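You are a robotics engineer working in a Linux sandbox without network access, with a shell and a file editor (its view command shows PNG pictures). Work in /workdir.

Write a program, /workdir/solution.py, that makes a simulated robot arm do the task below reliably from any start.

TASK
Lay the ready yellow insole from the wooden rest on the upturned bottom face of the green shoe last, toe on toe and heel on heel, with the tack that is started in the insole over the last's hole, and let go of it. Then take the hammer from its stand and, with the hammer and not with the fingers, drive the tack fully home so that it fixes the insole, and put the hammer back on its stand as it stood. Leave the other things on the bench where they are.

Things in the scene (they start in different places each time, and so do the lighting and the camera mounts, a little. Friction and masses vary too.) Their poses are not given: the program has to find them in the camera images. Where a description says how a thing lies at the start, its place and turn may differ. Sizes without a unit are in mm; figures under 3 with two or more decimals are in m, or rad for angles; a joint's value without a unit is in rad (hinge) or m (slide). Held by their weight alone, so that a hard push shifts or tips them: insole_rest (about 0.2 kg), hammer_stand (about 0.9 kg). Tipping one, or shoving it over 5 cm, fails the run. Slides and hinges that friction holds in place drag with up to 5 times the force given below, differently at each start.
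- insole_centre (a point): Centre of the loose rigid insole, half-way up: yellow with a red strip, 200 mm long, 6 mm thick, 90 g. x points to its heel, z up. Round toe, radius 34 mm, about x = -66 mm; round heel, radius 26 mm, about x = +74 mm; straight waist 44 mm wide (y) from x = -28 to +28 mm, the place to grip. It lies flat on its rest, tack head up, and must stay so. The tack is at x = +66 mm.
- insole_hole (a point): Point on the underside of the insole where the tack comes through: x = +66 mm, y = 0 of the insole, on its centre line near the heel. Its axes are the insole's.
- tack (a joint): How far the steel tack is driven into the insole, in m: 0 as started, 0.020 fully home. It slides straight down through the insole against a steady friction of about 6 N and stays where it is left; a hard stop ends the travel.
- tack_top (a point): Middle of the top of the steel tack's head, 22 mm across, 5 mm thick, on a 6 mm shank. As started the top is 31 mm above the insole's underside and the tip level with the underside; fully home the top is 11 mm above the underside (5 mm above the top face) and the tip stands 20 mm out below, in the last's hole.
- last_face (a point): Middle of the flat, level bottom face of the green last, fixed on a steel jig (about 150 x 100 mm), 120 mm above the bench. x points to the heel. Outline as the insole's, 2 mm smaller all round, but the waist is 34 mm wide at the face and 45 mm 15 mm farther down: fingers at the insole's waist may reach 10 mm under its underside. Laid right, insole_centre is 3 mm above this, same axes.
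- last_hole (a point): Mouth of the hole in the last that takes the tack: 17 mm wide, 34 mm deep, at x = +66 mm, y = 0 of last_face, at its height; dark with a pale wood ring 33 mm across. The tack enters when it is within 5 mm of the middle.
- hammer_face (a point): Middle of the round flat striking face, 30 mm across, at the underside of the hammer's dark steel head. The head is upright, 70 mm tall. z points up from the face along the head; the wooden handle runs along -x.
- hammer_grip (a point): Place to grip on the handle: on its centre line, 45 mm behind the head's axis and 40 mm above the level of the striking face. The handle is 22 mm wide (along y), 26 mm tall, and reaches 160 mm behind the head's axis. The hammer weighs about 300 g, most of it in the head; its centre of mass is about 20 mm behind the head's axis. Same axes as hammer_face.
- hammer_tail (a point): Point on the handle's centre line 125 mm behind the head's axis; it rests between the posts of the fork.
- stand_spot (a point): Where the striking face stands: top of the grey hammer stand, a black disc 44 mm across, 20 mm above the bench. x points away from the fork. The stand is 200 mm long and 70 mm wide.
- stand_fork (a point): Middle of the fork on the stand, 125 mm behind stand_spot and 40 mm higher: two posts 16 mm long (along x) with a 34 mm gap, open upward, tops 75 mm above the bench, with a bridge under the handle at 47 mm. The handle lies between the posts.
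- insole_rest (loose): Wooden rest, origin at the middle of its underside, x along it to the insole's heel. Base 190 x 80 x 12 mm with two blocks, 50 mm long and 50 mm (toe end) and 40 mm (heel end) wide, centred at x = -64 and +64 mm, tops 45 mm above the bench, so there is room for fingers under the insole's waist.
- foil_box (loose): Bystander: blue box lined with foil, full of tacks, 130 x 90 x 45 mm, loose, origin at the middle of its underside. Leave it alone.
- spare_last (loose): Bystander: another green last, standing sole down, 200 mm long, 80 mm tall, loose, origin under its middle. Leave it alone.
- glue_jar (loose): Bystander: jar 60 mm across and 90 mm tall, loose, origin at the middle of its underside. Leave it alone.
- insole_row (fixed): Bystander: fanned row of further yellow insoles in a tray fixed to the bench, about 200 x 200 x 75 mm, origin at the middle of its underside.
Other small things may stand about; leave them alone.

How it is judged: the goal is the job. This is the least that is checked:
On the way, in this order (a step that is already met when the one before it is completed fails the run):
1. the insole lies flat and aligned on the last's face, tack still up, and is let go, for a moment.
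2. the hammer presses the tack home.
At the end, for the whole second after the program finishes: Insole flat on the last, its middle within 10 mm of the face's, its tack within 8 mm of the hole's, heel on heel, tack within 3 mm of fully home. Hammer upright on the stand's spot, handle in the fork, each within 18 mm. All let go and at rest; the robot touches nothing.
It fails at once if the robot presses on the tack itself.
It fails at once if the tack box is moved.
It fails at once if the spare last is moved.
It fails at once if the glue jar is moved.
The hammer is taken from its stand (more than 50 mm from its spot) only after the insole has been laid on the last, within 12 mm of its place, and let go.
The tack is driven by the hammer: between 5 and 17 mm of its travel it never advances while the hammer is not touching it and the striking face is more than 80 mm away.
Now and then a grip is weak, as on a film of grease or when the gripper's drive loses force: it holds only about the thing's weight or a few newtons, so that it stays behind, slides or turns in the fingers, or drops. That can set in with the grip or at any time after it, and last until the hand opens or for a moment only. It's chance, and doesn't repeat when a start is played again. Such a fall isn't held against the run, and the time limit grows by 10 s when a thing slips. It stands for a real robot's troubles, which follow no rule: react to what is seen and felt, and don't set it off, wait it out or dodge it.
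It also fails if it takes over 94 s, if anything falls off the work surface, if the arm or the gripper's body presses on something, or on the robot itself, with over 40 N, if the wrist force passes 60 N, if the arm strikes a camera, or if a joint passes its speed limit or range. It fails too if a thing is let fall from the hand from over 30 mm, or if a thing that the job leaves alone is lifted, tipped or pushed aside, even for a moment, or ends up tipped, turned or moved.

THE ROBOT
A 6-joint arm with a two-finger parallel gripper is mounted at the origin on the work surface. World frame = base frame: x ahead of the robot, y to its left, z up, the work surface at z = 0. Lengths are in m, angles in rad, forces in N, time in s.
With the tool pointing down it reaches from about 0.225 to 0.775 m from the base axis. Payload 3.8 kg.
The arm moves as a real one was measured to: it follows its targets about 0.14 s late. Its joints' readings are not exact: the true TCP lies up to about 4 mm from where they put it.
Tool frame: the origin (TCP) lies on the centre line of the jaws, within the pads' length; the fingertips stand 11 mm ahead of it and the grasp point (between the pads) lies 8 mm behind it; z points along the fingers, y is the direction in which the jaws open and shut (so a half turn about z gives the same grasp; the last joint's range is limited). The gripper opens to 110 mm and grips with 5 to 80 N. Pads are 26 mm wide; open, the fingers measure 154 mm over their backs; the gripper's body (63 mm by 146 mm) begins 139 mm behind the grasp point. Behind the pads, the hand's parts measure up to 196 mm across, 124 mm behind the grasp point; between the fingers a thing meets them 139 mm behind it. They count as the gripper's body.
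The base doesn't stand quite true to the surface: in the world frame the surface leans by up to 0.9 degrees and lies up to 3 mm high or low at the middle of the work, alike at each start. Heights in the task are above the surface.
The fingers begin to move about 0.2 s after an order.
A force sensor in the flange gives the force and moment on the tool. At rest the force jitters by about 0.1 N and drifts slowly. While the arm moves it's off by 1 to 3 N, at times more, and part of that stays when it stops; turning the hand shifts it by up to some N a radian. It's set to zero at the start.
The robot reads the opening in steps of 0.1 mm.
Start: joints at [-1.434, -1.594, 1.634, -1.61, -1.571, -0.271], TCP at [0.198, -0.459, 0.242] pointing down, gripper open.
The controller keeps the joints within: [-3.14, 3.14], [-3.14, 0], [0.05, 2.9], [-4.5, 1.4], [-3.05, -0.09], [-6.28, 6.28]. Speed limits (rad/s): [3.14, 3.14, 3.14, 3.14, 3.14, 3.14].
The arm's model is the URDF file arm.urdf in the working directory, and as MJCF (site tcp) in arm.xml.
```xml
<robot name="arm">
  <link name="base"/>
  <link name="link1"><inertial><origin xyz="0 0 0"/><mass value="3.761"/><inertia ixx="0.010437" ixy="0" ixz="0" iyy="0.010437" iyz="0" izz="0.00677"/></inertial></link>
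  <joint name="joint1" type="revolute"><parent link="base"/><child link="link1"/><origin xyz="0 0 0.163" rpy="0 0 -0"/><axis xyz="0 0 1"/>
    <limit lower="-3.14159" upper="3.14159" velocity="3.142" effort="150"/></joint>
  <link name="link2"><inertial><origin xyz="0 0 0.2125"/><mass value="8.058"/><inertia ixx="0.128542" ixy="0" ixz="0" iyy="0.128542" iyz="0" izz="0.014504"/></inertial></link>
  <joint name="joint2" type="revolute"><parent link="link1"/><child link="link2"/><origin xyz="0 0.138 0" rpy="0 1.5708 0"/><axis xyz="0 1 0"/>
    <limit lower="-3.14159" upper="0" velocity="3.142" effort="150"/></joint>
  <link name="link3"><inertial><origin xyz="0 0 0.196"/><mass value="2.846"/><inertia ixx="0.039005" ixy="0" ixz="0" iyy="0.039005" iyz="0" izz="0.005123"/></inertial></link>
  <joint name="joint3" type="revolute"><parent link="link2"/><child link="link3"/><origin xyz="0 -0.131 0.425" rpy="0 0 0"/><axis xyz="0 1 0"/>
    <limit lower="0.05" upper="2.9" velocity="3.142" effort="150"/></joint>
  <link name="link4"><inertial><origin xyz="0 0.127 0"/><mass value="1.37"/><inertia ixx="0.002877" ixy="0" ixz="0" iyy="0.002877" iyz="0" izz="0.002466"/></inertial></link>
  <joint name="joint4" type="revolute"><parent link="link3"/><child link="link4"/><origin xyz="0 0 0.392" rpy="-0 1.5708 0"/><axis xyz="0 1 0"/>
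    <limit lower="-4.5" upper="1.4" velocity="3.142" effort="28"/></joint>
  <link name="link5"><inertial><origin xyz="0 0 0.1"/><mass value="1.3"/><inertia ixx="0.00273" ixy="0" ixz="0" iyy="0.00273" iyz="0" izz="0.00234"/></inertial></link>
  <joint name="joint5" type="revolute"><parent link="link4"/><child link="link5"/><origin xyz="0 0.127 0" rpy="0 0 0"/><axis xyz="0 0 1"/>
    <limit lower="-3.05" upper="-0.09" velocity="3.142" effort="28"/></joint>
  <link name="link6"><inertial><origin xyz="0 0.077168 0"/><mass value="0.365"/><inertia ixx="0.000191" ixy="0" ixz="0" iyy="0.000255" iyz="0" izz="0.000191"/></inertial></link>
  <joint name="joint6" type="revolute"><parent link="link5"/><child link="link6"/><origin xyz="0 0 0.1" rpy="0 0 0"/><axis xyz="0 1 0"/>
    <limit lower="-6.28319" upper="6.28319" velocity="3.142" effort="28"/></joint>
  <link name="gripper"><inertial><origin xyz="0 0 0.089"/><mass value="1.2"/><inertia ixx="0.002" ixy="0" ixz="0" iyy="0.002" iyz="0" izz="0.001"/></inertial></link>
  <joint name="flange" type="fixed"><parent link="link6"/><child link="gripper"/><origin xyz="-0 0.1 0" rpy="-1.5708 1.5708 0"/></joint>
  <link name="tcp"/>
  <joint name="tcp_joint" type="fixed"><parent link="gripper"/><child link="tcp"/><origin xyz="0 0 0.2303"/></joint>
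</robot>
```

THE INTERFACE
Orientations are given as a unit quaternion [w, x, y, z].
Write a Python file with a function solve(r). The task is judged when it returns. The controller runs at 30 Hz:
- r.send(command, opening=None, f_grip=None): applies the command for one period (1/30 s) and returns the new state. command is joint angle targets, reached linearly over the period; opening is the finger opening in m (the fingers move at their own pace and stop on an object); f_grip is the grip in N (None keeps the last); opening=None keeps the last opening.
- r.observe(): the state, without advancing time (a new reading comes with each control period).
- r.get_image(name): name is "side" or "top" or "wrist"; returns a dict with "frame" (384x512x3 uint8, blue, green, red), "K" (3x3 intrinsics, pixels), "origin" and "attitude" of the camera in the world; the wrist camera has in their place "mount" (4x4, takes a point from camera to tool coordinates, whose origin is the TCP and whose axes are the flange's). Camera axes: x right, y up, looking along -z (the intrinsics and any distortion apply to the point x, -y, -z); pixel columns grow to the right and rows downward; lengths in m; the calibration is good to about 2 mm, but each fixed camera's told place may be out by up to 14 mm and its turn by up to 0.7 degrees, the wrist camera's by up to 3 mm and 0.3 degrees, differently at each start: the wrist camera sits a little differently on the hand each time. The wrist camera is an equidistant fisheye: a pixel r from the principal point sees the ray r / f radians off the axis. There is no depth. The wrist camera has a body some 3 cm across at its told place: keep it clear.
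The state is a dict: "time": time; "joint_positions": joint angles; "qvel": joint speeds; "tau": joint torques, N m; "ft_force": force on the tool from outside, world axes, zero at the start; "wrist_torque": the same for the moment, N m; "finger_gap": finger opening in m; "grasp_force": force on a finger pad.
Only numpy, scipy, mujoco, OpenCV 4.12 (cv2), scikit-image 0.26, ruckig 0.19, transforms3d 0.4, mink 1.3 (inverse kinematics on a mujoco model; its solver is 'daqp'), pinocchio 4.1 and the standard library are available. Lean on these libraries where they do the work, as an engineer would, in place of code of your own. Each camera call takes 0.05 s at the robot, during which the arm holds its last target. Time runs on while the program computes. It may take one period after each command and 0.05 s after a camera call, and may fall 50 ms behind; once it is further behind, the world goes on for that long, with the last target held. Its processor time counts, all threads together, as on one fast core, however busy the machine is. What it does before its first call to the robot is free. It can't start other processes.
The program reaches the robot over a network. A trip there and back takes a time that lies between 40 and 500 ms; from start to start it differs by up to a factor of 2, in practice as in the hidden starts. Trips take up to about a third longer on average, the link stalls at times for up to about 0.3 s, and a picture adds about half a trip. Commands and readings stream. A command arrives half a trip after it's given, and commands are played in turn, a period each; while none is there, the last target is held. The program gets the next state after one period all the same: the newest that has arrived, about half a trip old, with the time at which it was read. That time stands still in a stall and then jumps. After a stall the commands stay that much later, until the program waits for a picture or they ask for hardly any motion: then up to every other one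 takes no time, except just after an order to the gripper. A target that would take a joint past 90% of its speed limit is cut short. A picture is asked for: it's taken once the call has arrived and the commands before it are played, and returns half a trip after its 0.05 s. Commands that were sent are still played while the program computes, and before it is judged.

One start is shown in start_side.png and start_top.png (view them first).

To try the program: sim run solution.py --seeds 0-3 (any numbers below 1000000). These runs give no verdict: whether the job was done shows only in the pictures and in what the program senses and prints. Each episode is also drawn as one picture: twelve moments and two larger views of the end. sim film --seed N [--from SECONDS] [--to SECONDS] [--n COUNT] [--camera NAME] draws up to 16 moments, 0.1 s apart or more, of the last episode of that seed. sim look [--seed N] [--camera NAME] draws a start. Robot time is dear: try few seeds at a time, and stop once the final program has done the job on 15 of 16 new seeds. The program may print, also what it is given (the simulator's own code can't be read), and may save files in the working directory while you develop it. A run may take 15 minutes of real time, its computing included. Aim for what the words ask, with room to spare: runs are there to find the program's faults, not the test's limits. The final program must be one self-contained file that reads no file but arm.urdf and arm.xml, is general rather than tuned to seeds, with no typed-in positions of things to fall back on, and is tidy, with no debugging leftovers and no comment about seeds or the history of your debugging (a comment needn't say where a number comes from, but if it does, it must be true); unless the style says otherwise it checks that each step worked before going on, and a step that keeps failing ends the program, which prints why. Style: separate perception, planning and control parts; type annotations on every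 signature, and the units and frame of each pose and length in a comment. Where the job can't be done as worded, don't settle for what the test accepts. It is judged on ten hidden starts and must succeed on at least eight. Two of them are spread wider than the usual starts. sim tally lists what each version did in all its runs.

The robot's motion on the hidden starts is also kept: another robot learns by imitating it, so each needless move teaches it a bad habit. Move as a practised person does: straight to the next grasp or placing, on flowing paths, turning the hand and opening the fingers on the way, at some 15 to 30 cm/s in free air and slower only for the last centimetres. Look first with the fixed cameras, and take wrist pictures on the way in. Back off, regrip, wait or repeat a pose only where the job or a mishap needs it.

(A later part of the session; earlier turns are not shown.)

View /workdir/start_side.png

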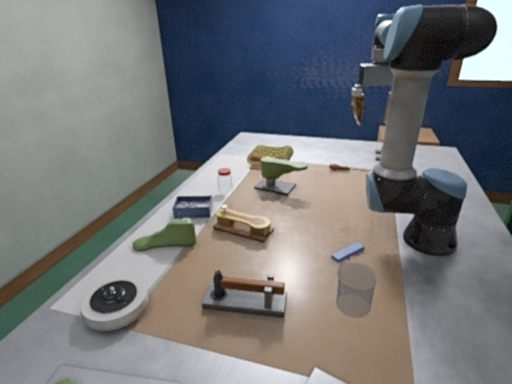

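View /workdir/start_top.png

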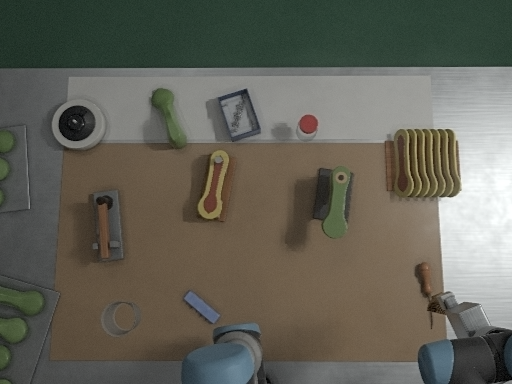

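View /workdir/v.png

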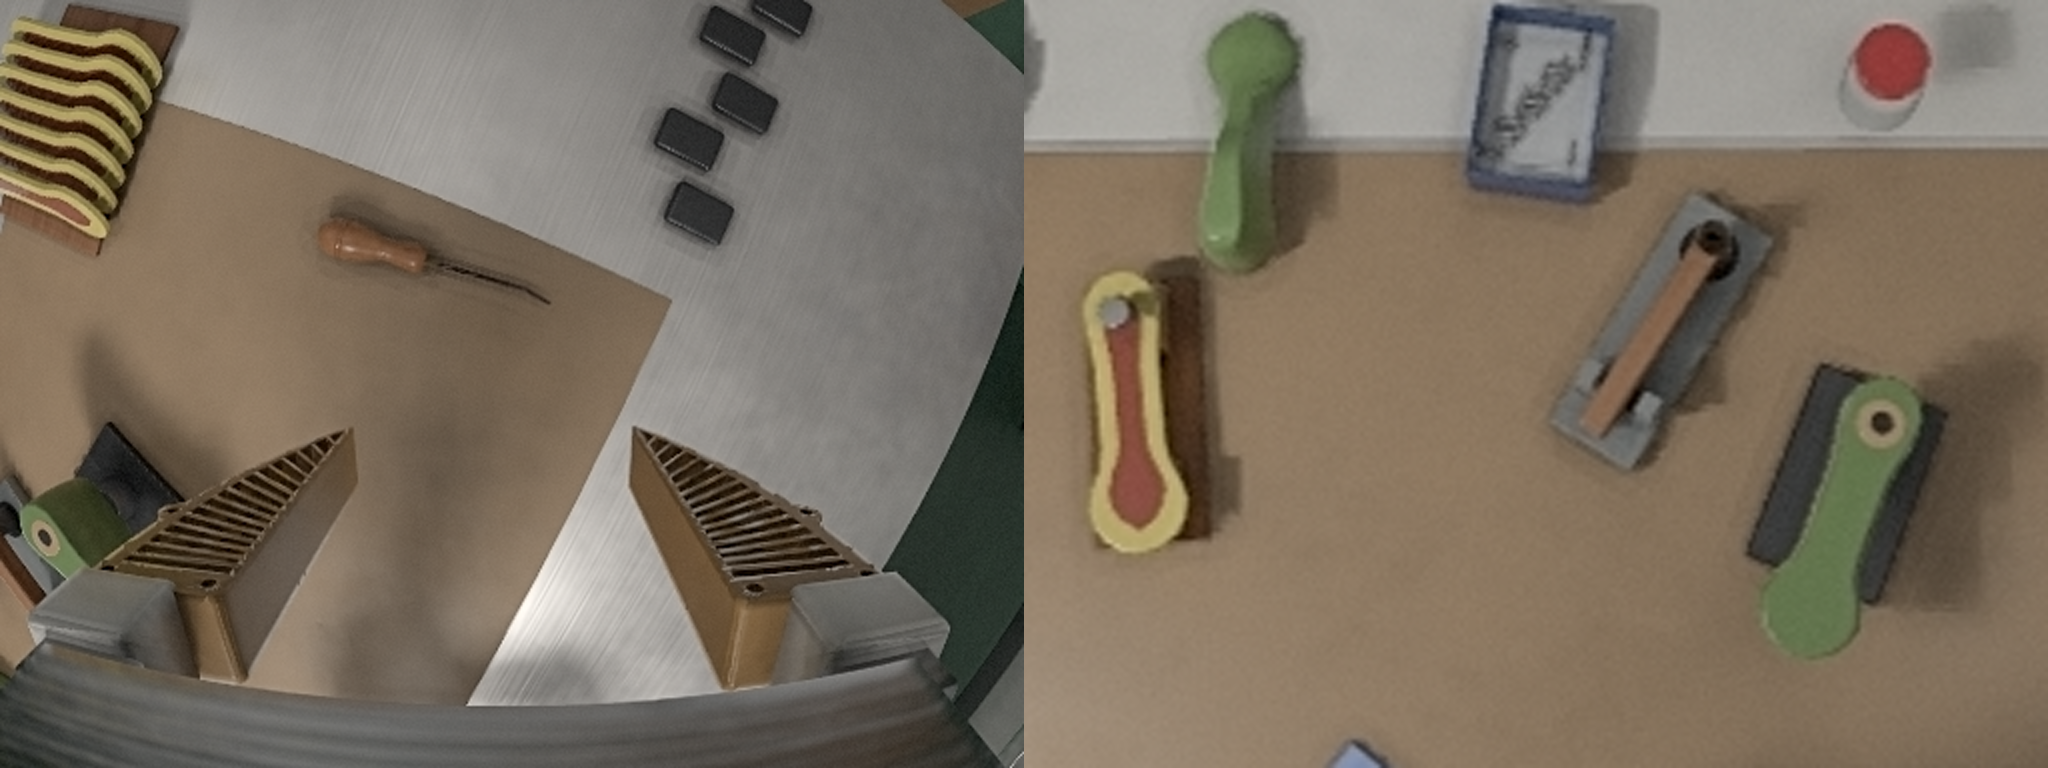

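```bash
cd /workdir; cat > col.py <<'E'
import cv2,numpy as np
rows=[]
for s in [0,3,8,12,13,20,21,22]:
    im=cv2.imread(f'looks/top_{s}.png')[80:290,70:470]
    f=cv2.GaussianBlur(im,(0,0),0.7).astype(np.float32)+4
    b,g,r=cv2.split(np.log(f))
    u=r-g; v=g-b
    def sh(x,lo,hi): return cv2.applyColorMap(np.clip((x-lo)/(hi-lo)*255,0,255).astype(np.uint8),cv2.COLORMAP_TURBO)
    rows.append(np.hstack([im,sh(u,-.5,.8),sh(v,-.2,1.0),sh(g,3,5.5)]))
cv2.imwrite('v.png',np.vstack(rows))
E
python col.py
```

View /workdir/v.png

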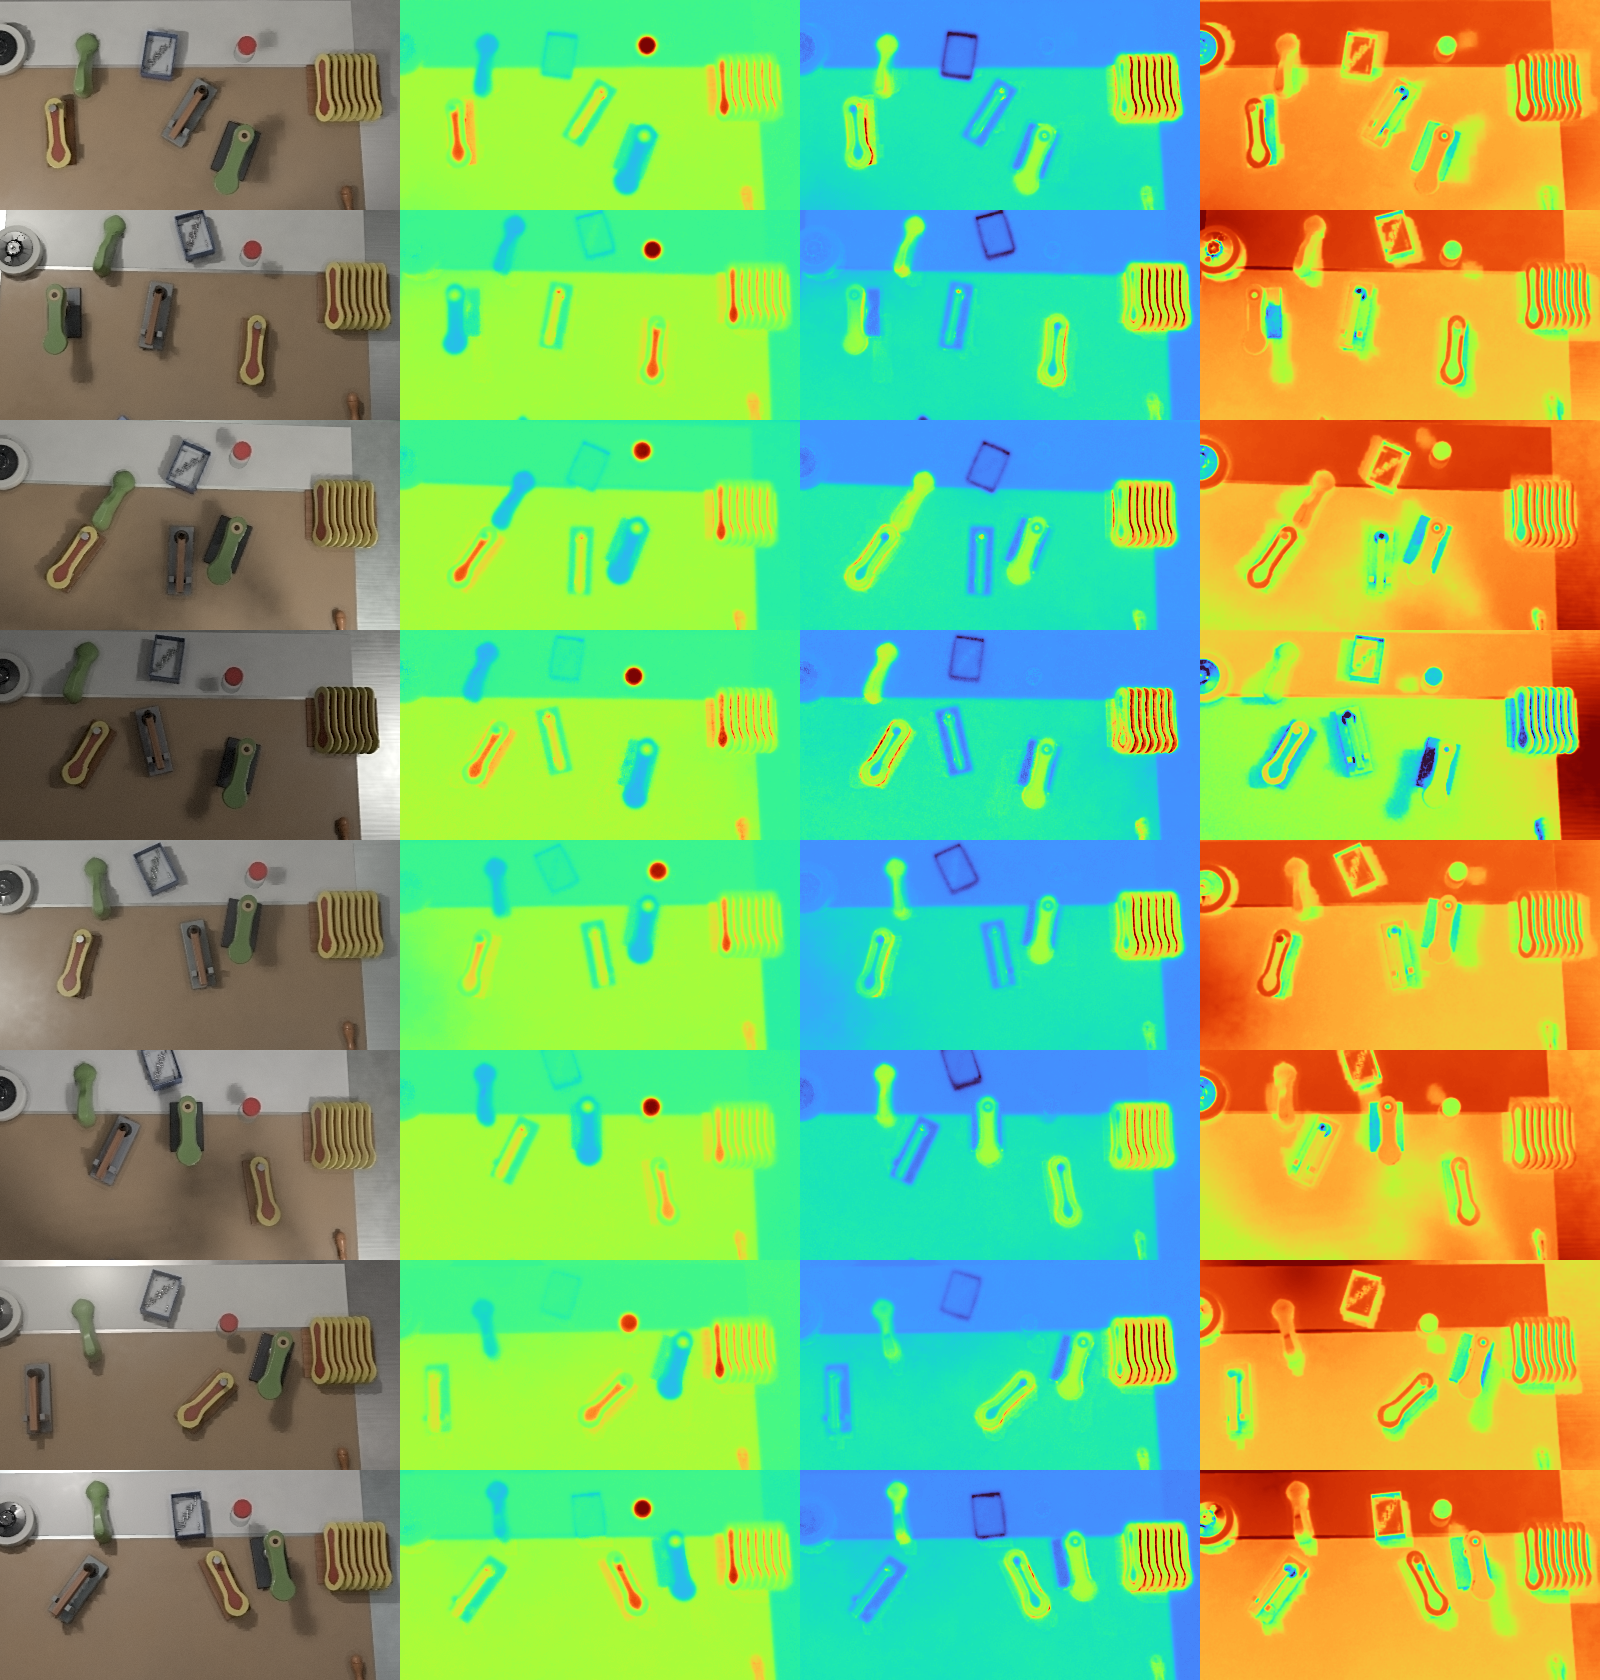

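```bash
cd /workdir; for s in $(seq 24 71); do sim look --seed $s --camera top >/dev/null; f=$(ls -t pics/look*|head -1); mv $f looks/top_$s.png; done
cat > core.py <<'E'
from __future__ import annotations
import math
from dataclasses import dataclass
import cv2, numpy as np
from scipy.spatial.transform import Rotation
cv2.setNumThreads(1)
def pose(x,y,z,yaw):
    T=np.eye(4);c,s=math.cos(yaw),math.sin(yaw);T[:2,:2]=[[c,-s],[s,c]];T[:3,3]=x,y,z;return T
def ramp(x,lo,hi): return np.clip((x-lo)/(hi-lo),0,1)
class View:
    def __init__(s,frame,K,T,fish):
        s.frame,s.K,s.T,s.fish=frame,K,T,fish
        b,g,r=cv2.split(np.log(cv2.GaussianBlur(frame.astype(np.float32),(0,0),0.7)+4))
        sat,hue=cv2.cartToPolar(r-g,g-b,angleInDegrees=True)
        hue=np.where(hue>270,hue-360,hue)
        tint=ramp(sat,.12,.22)
        lum=g-cv2.blur(g,(25,25))
        s.m=dict(red=tint*ramp(hue,42,30)*ramp(hue,-30,-10),wood=tint*ramp(hue,58,48)*ramp(hue,10,22),
          yellow=tint*ramp(hue,56,68)*ramp(hue,102,92),green=tint*ramp(hue,92,104)*ramp(hue,160,140),
          grey=ramp(sat,.22,.10),dark=ramp(lum,-.15,-.7))
        s.m['not_yellow']=1-s.m['yellow'];s.m['not_green']=1-s.m['green'];s.m['not_dark']=1-s.m['dark']
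    def project(s,P):
        c=(P-s.T[:3,3])@s.T[:3,:3]
        x,y,z=c[...,0],-c[...,1],-c[...,2]
        if s.fish:
            rho=np.hypot(x,y)+1e-9;k=np.arctan2(rho,z)/rho
        else:k=1/z
        return np.stack([s.K[0,0]*x*k+s.K[0,2],s.K[1,1]*y*k+s.K[1,2]],-1)
    def back(s,px,h):
        x=(px[...,0]-s.K[0,2])/s.K[0,0];y=(px[...,1]-s.K[1,2])/s.K[1,1]
        if s.fish:
            t=np.hypot(x,y)+1e-9;k=np.tan(t)/t;x,y=x*k,y*k
        d=np.stack([x,-y,-np.ones_like(x)],-1)@s.T[:3,:3].T
        return s.T[:3,3]+d*((h-s.T[2,3])/d[...,2])[...,None]
def fixed(d):
    T=np.eye(4);T[:3,:3]=Rotation.from_quat(np.roll(d['attitude'],-1)).as_matrix();T[:3,3]=d['origin']
    return View(d['frame'],d['K'],T,False)
def mm(*p): return np.array(p,float)/1000
def both(*p): return mm(*p,*[(x,-y,z) for x,y,z in p])
INS=[('red',mm((-70,0,0),(-50,0,0),(-25,0,0),(0,0,0),(25,0,0))),
 ('yellow',np.vstack([both((-66,27,0),(-85,19,0),(-20,17,0),(20,17,0),(74,20,0)),mm((-94,0,0),(94,0,0))])),
 ('not_yellow',both((-66,55,0),(0,32,0),(0,45,0),(0,58,0),(74,45,0),(-110,0,0),(112,0,0))),
 ('grey',mm((66,0,25)))]
LAST=[('green',np.vstack([both((-66,24,0),(-85,15,0),(-40,10,0),(-10,10,0),(20,10,0),(40,10,0)),mm((-92,0,0),(91,0,0))])),
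 ('not_green',both((-66,44,0),(-110,0,0),(66,11,0),(55,0,0),(77,0,0))),
 ('dark',mm((66,0,0))),('not_dark',both((66,13,0),(53,0,0),(79,0,0)))]
HAM=[('wood',mm(*[(x,0,53) for x in (-30,-55,-80,-105,-130,-152)])),
 ('grey',both((-30,29,0),(-60,29,0),(-90,29,0),(-150,29,0))),('grey',both((26,0,0),(24,24,0))),
 ('dark',mm((0,0,70),(5,0,70)))]
def score(v,sw,xyz,yaw):
    pts=np.vstack([p for _,p in sw]).astype(np.float32)
    c,s=np.cos(yaw)[:,None],np.sin(yaw)[:,None]
    P=np.stack([c*pts[:,0]-s*pts[:,1],s*pts[:,0]+c*pts[:,1],0*c+pts[:,2]],-1)+xyz[:,None,:]
    px=v.project(P).astype(np.float32)
    out=np.ones(len(yaw));i=0
    for n,p in sw:
        out*=.1+.9*cv2.remap(v.m[n],px[:,i:i+len(p)],None,cv2.INTER_LINEAR).mean(1);i+=len(p)
    return out
def find(v,sw,z):
    # seeds
    name,pts=sw[0]
    seed=v.m[name]
    if sw is HAM: seed=seed*(cv2.blur(v.m['grey'],(15,15))>.3)
    rr,cc=np.nonzero(seed[::2,::2]>.6)
    a=pts.mean(0)*[1,0,1]
    P=v.back(np.stack([cc,rr],-1)*2.,z+a[2])
    d=np.hypot(P[:,0],P[:,1]);P=P[(d>.25)&(d<.8)]
    ya=np.arange(36)*np.pi/18
    yaw=np.tile(ya,len(P));xyz=np.repeat(P,36,0)-np.stack([a[0]*np.cos(yaw),a[0]*np.sin(yaw),a[2]+0*yaw],-1)
    sc=np.concatenate([score(v,sw,xyz[i:i+30000],yaw[i:i+30000]) for i in range(0,len(yaw),30000)])
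    res=[]
    g=np.stack(np.meshgrid(*[np.linspace(-1,1,7)]*3),-1).reshape(-1,3)
    n=len(P)
    for k in range(4):
        i=sc.argmax();p,y=xyz[i].copy(),yaw[i]
        sc[np.linalg.norm(xyz-p,axis=1)<.03]=0
        for w in (1,.4):
            X=p+g*[.008*w,.008*w,0];Y=y+g[:,2]*.1*w
            s2=score(v,sw,X,Y);j=s2.argmax();p,y=X[j],Y[j]
        res.append((s2[j],p,y))
    res.sort(key=lambda t:-t[0])
    return res,n
E
cat > t1.py <<'E'
from core import *
import pickle,glob,time
d=pickle.load(open(sorted(glob.glob('data/cap*'))[0],'rb'))['top']
ims=[]
for s in range(72):
    d['frame']=cv2.imread(f'looks/top_{s}.png');t=time.process_time();v=fixed(d);im=d['frame'].copy();o=f'{s} '
    for sw,z in((INS,.051),(LAST,.12),(HAM,.02)):
        res,n=find(v,sw,z);sc,p,y=res[0]
        alt=max([r[0] for r in res if np.linalg.norm(r[1]-p)>.03]+[0])
        o+=f'| {sc:.2f} {alt:.2f} n{n} ({p[0]:.2f},{p[1]:.2f},{(np.degrees(y)+180)%360-180:.0f}) '
        for _,pts in sw:
            for u in v.project(pts@pose(*p,y)[:3,:3].T+p): cv2.circle(im,tuple(np.round(u).astype(int)),0,(255,255,0),-1)
    print(o,f'{time.process_time()-t:.2f}');ims.append(im[100:290,70:420])
cv2.imwrite('v.png',np.vstack([np.hstack(ims[6*i:6*i+6]) for i in range(12)]))
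E
python t1.py
```

```text
0 | 0.96 0.26 n161 (0.51,0.35,3) | 0.99 0.42 n753 (0.42,-0.15,-25) | 1.00 0.43 n145 (0.62,-0.06,-35)  0.23
1 | 0.99 0.49 n164 (0.56,-0.20,-15) | 1.00 0.74 n805 (0.58,0.21,22) | 0.99 0.30 n128 (0.58,-0.04,-28)  0.15
2 | 0.99 0.26 n180 (0.53,0.41,-4) | 1.00 0.38 n675 (0.59,0.01,-20) | 0.95 0.50 n383 (0.51,-0.26,-31)  0.14
3 | 0.99 0.07 n112 (0.48,-0.21,-10) | 0.72 0.43 n924 (0.57,0.34,5) | 0.99 0.52 n127 (0.65,0.06,-12)  0.14
4 | 1.00 0.19 n161 (0.47,0.33,6) | 0.69 0.29 n913 (0.47,-0.06,-22) | 0.97 0.41 n367 (0.52,-0.28,-13)  0.16
5 | 0.99 0.61 n112 (0.61,0.03,-11) | 1.00 0.44 n703 (0.42,-0.27,-10) | 0.91 0.34 n80 (0.56,0.27,-27)  0.10
6 | 0.99 0.20 n150 (0.48,0.11,-23) | 0.60 0.42 n762 (0.46,-0.27,-8) | 0.61 0.11 n144 (0.57,0.42,3)  0.12
7 | 0.99 0.30 n134 (0.43,0.24,33) | 1.00 0.38 n848 (0.53,-0.19,-14) | 1.00 0.60 n614 (0.65,-0.10,-22)  0.16
8 | 0.93 0.25 n92 (0.50,0.31,-36) | 0.99 0.58 n772 (0.50,-0.13,-23) | 0.99 0.46 n138 (0.54,-0.01,-6)  0.11
9 | 1.00 0.57 n166 (0.60,0.21,29) | 0.96 0.52 n700 (0.55,-0.30,13) | 1.00 0.35 n347 (0.63,0.00,-28)  0.16
10 | 1.00 0.22 n82 (0.47,0.28,11) | 0.98 0.31 n607 (0.54,-0.25,-20) | 0.93 0.33 n349 (0.55,-0.06,-7)  0.12
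11 | 0.99 0.40 n152 (0.53,-0.17,1) | 0.86 0.48 n943 (0.62,-0.01,-21) | 0.94 0.20 n53 (0.58,0.24,-13)  0.15
12 | 0.97 0.26 n161 (0.54,0.27,-32) | 0.95 0.53 n705 (0.46,-0.16,-17) | 0.98 0.82 n239 (0.64,0.09,9)  0.14
13 | 0.98 0.31 n80 (0.54,0.30,-15) | 0.90 0.54 n781 (0.61,-0.18,-11) | 0.98 0.29 n133 (0.62,-0.04,9)  0.13
14 | 1.00 0.31 n151 (0.45,-0.16,21) | 0.94 0.63 n820 (0.54,0.19,15) | 1.00 0.70 n431 (0.59,0.04,-10)  0.15
15 | 1.00 0.23 n124 (0.52,-0.27,5) | 0.62 0.30 n894 (0.46,0.06,-23) | 0.77 0.19 n83 (0.49,0.35,22)  0.14
16 | 0.99 0.47 n113 (0.54,0.23,-8) | 0.84 0.36 n953 (0.48,-0.19,-7) | 0.99 0.60 n191 (0.63,0.05,18)  0.16
17 | 0.99 0.29 n127 (0.53,-0.25,8) | 0.71 0.40 n723 (0.47,0.08,-9) | 0.87 0.55 n242 (0.61,0.29,10)  0.12
18 | 0.99 0.15 n147 (0.45,-0.22,-10) | 0.83 0.45 n1076 (0.47,-0.09,-20) | 0.96 0.20 n106 (0.54,0.22,-1)  0.15
19 | 1.00 0.20 n165 (0.41,-0.14,4) | 0.95 0.27 n646 (0.52,0.32,-22) | 0.97 0.58 n282 (0.65,-0.04,-5)  0.13
20 | 0.93 0.18 n192 (0.47,-0.24,8) | 0.96 0.37 n703 (0.64,-0.02,-3) | 1.00 0.27 n362 (0.66,0.17,-26)  0.16
21 | 1.00 0.17 n166 (0.48,-0.07,-46) | 0.99 0.36 n704 (0.56,-0.27,-18) | 0.29 0.14 n180 (0.14,0.11,-130)  0.14
22 | 0.98 0.40 n131 (0.55,-0.13,25) | 1.00 0.41 n838 (0.59,-0.28,6) | 0.93 0.37 n553 (0.60,0.26,-38)  0.16
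23 | 0.96 0.21 n124 (0.55,0.35,-33) | 1.00 0.44 n791 (0.62,0.09,-19) | 1.00 0.38 n183 (0.51,-0.28,-23)  0.16
24 | 0.99 0.52 n122 (0.60,0.20,-44) | 0.87 0.39 n733 (0.45,0.09,-2) | 0.91 0.33 n645 (0.52,-0.18,-3)  0.17
25 | 1.00 0.52 n102 (0.61,0.16,8) | 0.60 0.34 n863 (0.56,-0.17,-5) | 0.89 0.42 n447 (0.65,0.03,18)  0.16
26 | 1.00 0.19 n139 (0.41,-0.20,-22) | 1.00 0.65 n896 (0.51,0.35,10) | 0.86 0.27 n152 (0.59,0.02,14)  0.14
27 | 0.99 0.54 n88 (0.60,0.17,-6) | 0.91 0.40 n833 (0.54,0.03,-10) | 1.00 0.36 n360 (0.65,-0.15,15)  0.14
28 | 0.98 0.41 n109 (0.53,-0.24,7) | 1.00 0.39 n958 (0.38,0.32,-22) | 0.98 0.65 n129 (0.68,0.15,35)  0.13
29 | 0.95 0.53 n136 (0.56,0.17,-8) | 0.94 0.52 n917 (0.51,0.03,-11) | 0.84 0.16 n66 (0.48,-0.15,30)  0.13
30 | 1.00 0.22 n111 (0.42,0.10,10) | 1.00 0.46 n944 (0.61,-0.18,5) | 0.57 0.32 n424 (0.51,0.43,5)  0.16
31 | 0.99 0.36 n162 (0.55,0.22,-32) | 0.97 0.40 n616 (0.46,-0.28,-4) | 0.97 0.21 n411 (0.58,-0.07,30)  0.15
32 | 0.94 0.58 n78 (0.64,-0.20,30) | 0.99 0.47 n714 (0.55,-0.03,-8) | 0.94 0.39 n274 (0.52,0.43,6)  0.12
33 | 0.93 0.06 n83 (0.56,0.32,14) | 0.85 0.42 n800 (0.40,-0.37,-15) | 0.99 0.37 n289 (0.64,0.04,-11)  0.13
34 | 1.00 0.41 n152 (0.58,-0.22,40) | 0.64 0.22 n747 (0.50,-0.03,6) | 0.66 0.18 n424 (0.56,0.34,-8)  0.13
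35 | 0.96 0.22 n89 (0.44,0.03,23) | 0.66 0.31 n803 (0.45,-0.24,19) | 0.69 0.19 n114 (0.46,0.29,-8)  0.12
36 | 1.00 0.22 n168 (0.47,0.01,-6) | 0.88 0.58 n632 (0.52,0.31,-4) | 0.94 0.26 n786 (0.55,-0.21,-11)  0.17
37 | 0.98 0.31 n180 (0.38,0.36,-13) | 1.00 0.53 n889 (0.55,0.08,9) | 0.87 0.23 n148 (0.51,-0.18,36)  0.18
38 | 0.97 0.30 n136 (0.51,0.26,21) | 0.73 0.32 n911 (0.46,-0.28,18) | 1.00 0.24 n124 (0.54,-0.10,-25)  0.14
39 | 1.00 0.50 n109 (0.62,0.07,-5) | 0.99 0.47 n816 (0.43,0.37,-10) | 0.93 0.24 n660 (0.52,-0.30,16)  0.19
40 | 1.00 0.24 n148 (0.44,0.04,-2) | 0.81 0.45 n813 (0.45,0.25,-19) | 0.74 0.26 n501 (0.56,-0.32,-35)  0.16
41 | 0.98 0.19 n88 (0.53,-0.00,-12) | 0.43 0.40 n651 (0.65,0.34,167) | 0.55 0.21 n501 (0.57,0.41,2)  0.16
42 | 0.98 0.23 n167 (0.56,0.32,19) | 0.69 0.25 n460 (0.64,-0.00,5) | 0.63 0.30 n451 (0.59,-0.25,35)  0.13
43 | 0.94 0.23 n152 (0.52,-0.03,-38) | 1.00 0.70 n762 (0.56,0.18,16) | 1.00 0.34 n100 (0.46,-0.21,29)  0.12
44 | 1.00 0.54 n100 (0.60,-0.04,4) | 1.00 0.40 n857 (0.59,0.23,24) | 1.00 0.66 n277 (0.54,-0.20,-6)  0.16
45 | 1.00 0.24 n100 (0.46,0.20,24) | 1.00 0.35 n834 (0.48,-0.22,12) | 0.98 0.47 n233 (0.66,0.09,10)  0.16
46 | 0.80 0.08 n67 (0.49,0.28,11) | 1.00 0.62 n1038 (0.57,0.10,7) | 0.98 0.23 n119 (0.53,-0.27,-21)  0.14
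47 | 1.00 0.07 n105 (0.49,-0.10,-24) | 0.98 0.47 n848 (0.45,0.38,19) | 0.95 0.60 n548 (0.63,-0.30,-3)  0.15
48 | 0.97 0.46 n80 (0.55,-0.26,-4) | 1.00 0.51 n800 (0.44,-0.02,5) | 0.98 0.33 n74 (0.63,0.18,-36)  0.12
49 | 0.99 0.21 n100 (0.50,0.06,14) | 0.75 0.42 n808 (0.54,0.27,5) | 1.00 0.28 n346 (0.55,-0.16,3)  0.14
50 | 0.96 0.22 n155 (0.51,0.42,1) | 0.90 0.36 n738 (0.50,-0.16,21) | 0.99 0.60 n302 (0.61,0.01,0)  0.14
51 | 1.00 0.50 n127 (0.55,-0.13,12) | 0.98 0.43 n802 (0.54,0.04,-16) | 1.00 0.26 n279 (0.51,0.19,-1)  0.21
52 | 0.99 0.26 n172 (0.40,-0.27,-12) | 1.00 0.67 n785 (0.51,0.31,-20) | 0.99 0.49 n632 (0.56,0.09,22)  0.20
53 | 0.99 0.51 n144 (0.59,-0.22,9) | 0.92 0.40 n691 (0.52,0.12,21) | 0.63 0.27 n160 (0.61,0.35,-3)  0.16
54 | 0.99 0.38 n146 (0.56,-0.02,-12) | 0.79 0.47 n705 (0.57,0.21,5) | 0.64 0.40 n347 (0.60,-0.24,-2)  0.16
55 | 0.99 0.20 n93 (0.47,0.09,43) | 1.00 0.51 n833 (0.61,-0.18,-14) | 0.54 0.22 n219 (0.66,0.29,-6)  0.14
56 | 0.98 0.37 n90 (0.56,0.30,-14) | 0.98 0.46 n801 (0.56,-0.26,8) | 0.82 0.41 n384 (0.60,0.05,15)  0.19
57 | 1.00 0.28 n88 (0.53,-0.32,-11) | 1.00 0.55 n895 (0.59,-0.12,-7) | 0.34 0.19 n281 (0.51,0.26,-23)  0.17
58 | 0.99 0.31 n124 (0.57,0.19,-20) | 0.75 0.49 n912 (0.54,-0.05,-15) | 0.95 0.22 n353 (0.52,-0.21,-15)  0.19
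59 | 0.97 0.24 n170 (0.46,0.01,2) | 0.86 0.37 n601 (0.38,0.24,-9) | 0.96 0.21 n61 (0.60,-0.14,11)  0.11
60 | 1.00 0.20 n152 (0.54,0.11,25) | 1.00 0.50 n815 (0.53,0.37,22) | 1.00 0.52 n166 (0.43,-0.40,-58)  0.15
61 | 1.00 0.26 n203 (0.55,0.04,34) | 1.00 0.40 n653 (0.43,-0.24,7) | 1.00 0.50 n811 (0.66,0.23,-3)  0.19
62 | 1.00 0.21 n165 (0.46,0.15,20) | 0.98 0.38 n710 (0.44,-0.27,-9) | 0.28 0.23 n436 (0.59,0.29,150)  0.16
63 | 1.00 0.22 n93 (0.53,0.04,-21) | 0.81 0.30 n662 (0.40,0.28,0) | 0.78 0.23 n388 (0.47,-0.32,-5)  0.16
64 | 0.94 0.22 n85 (0.44,0.36,2) | 0.86 0.49 n900 (0.37,-0.18,-8) | 1.00 0.38 n129 (0.56,-0.03,3)  0.18
65 | 0.91 0.26 n162 (0.51,0.01,-11) | 0.66 0.57 n824 (0.36,-0.39,-15) | 0.63 0.25 n42 (0.59,0.33,-38)  0.16
66 | 0.99 0.07 n155 (0.49,-0.11,0) | 1.00 0.35 n900 (0.52,0.26,5) | 0.61 0.22 n106 (0.47,-0.34,-2)  0.18
67 | 1.00 0.36 n175 (0.43,-0.18,10) | 0.92 0.54 n665 (0.50,0.26,-9) | 0.95 0.34 n488 (0.62,-0.15,-54)  0.17
68 | 0.87 0.52 n137 (0.56,0.18,-14) | 0.82 0.30 n920 (0.60,-0.08,23) | 0.96 0.54 n155 (0.55,-0.34,-37)  0.17
69 | 0.99 0.19 n116 (0.47,0.29,-16) | 0.86 0.27 n900 (0.55,0.02,10) | 1.00 0.49 n305 (0.51,-0.17,-1)  0.18
70 | 1.00 0.24 n78 (0.51,-0.05,-24) | 1.00 0.30 n716 (0.47,0.32,19) | 0.91 0.62 n236 (0.66,-0.27,9)  0.15
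71 | 0.88 0.32 n142 (0.46,-0.19,-19) | 0.63 0.29 n699 (0.61,0.02,5) | 0.75 0.34 n514 (0.60,0.32,-6)  0.18
```

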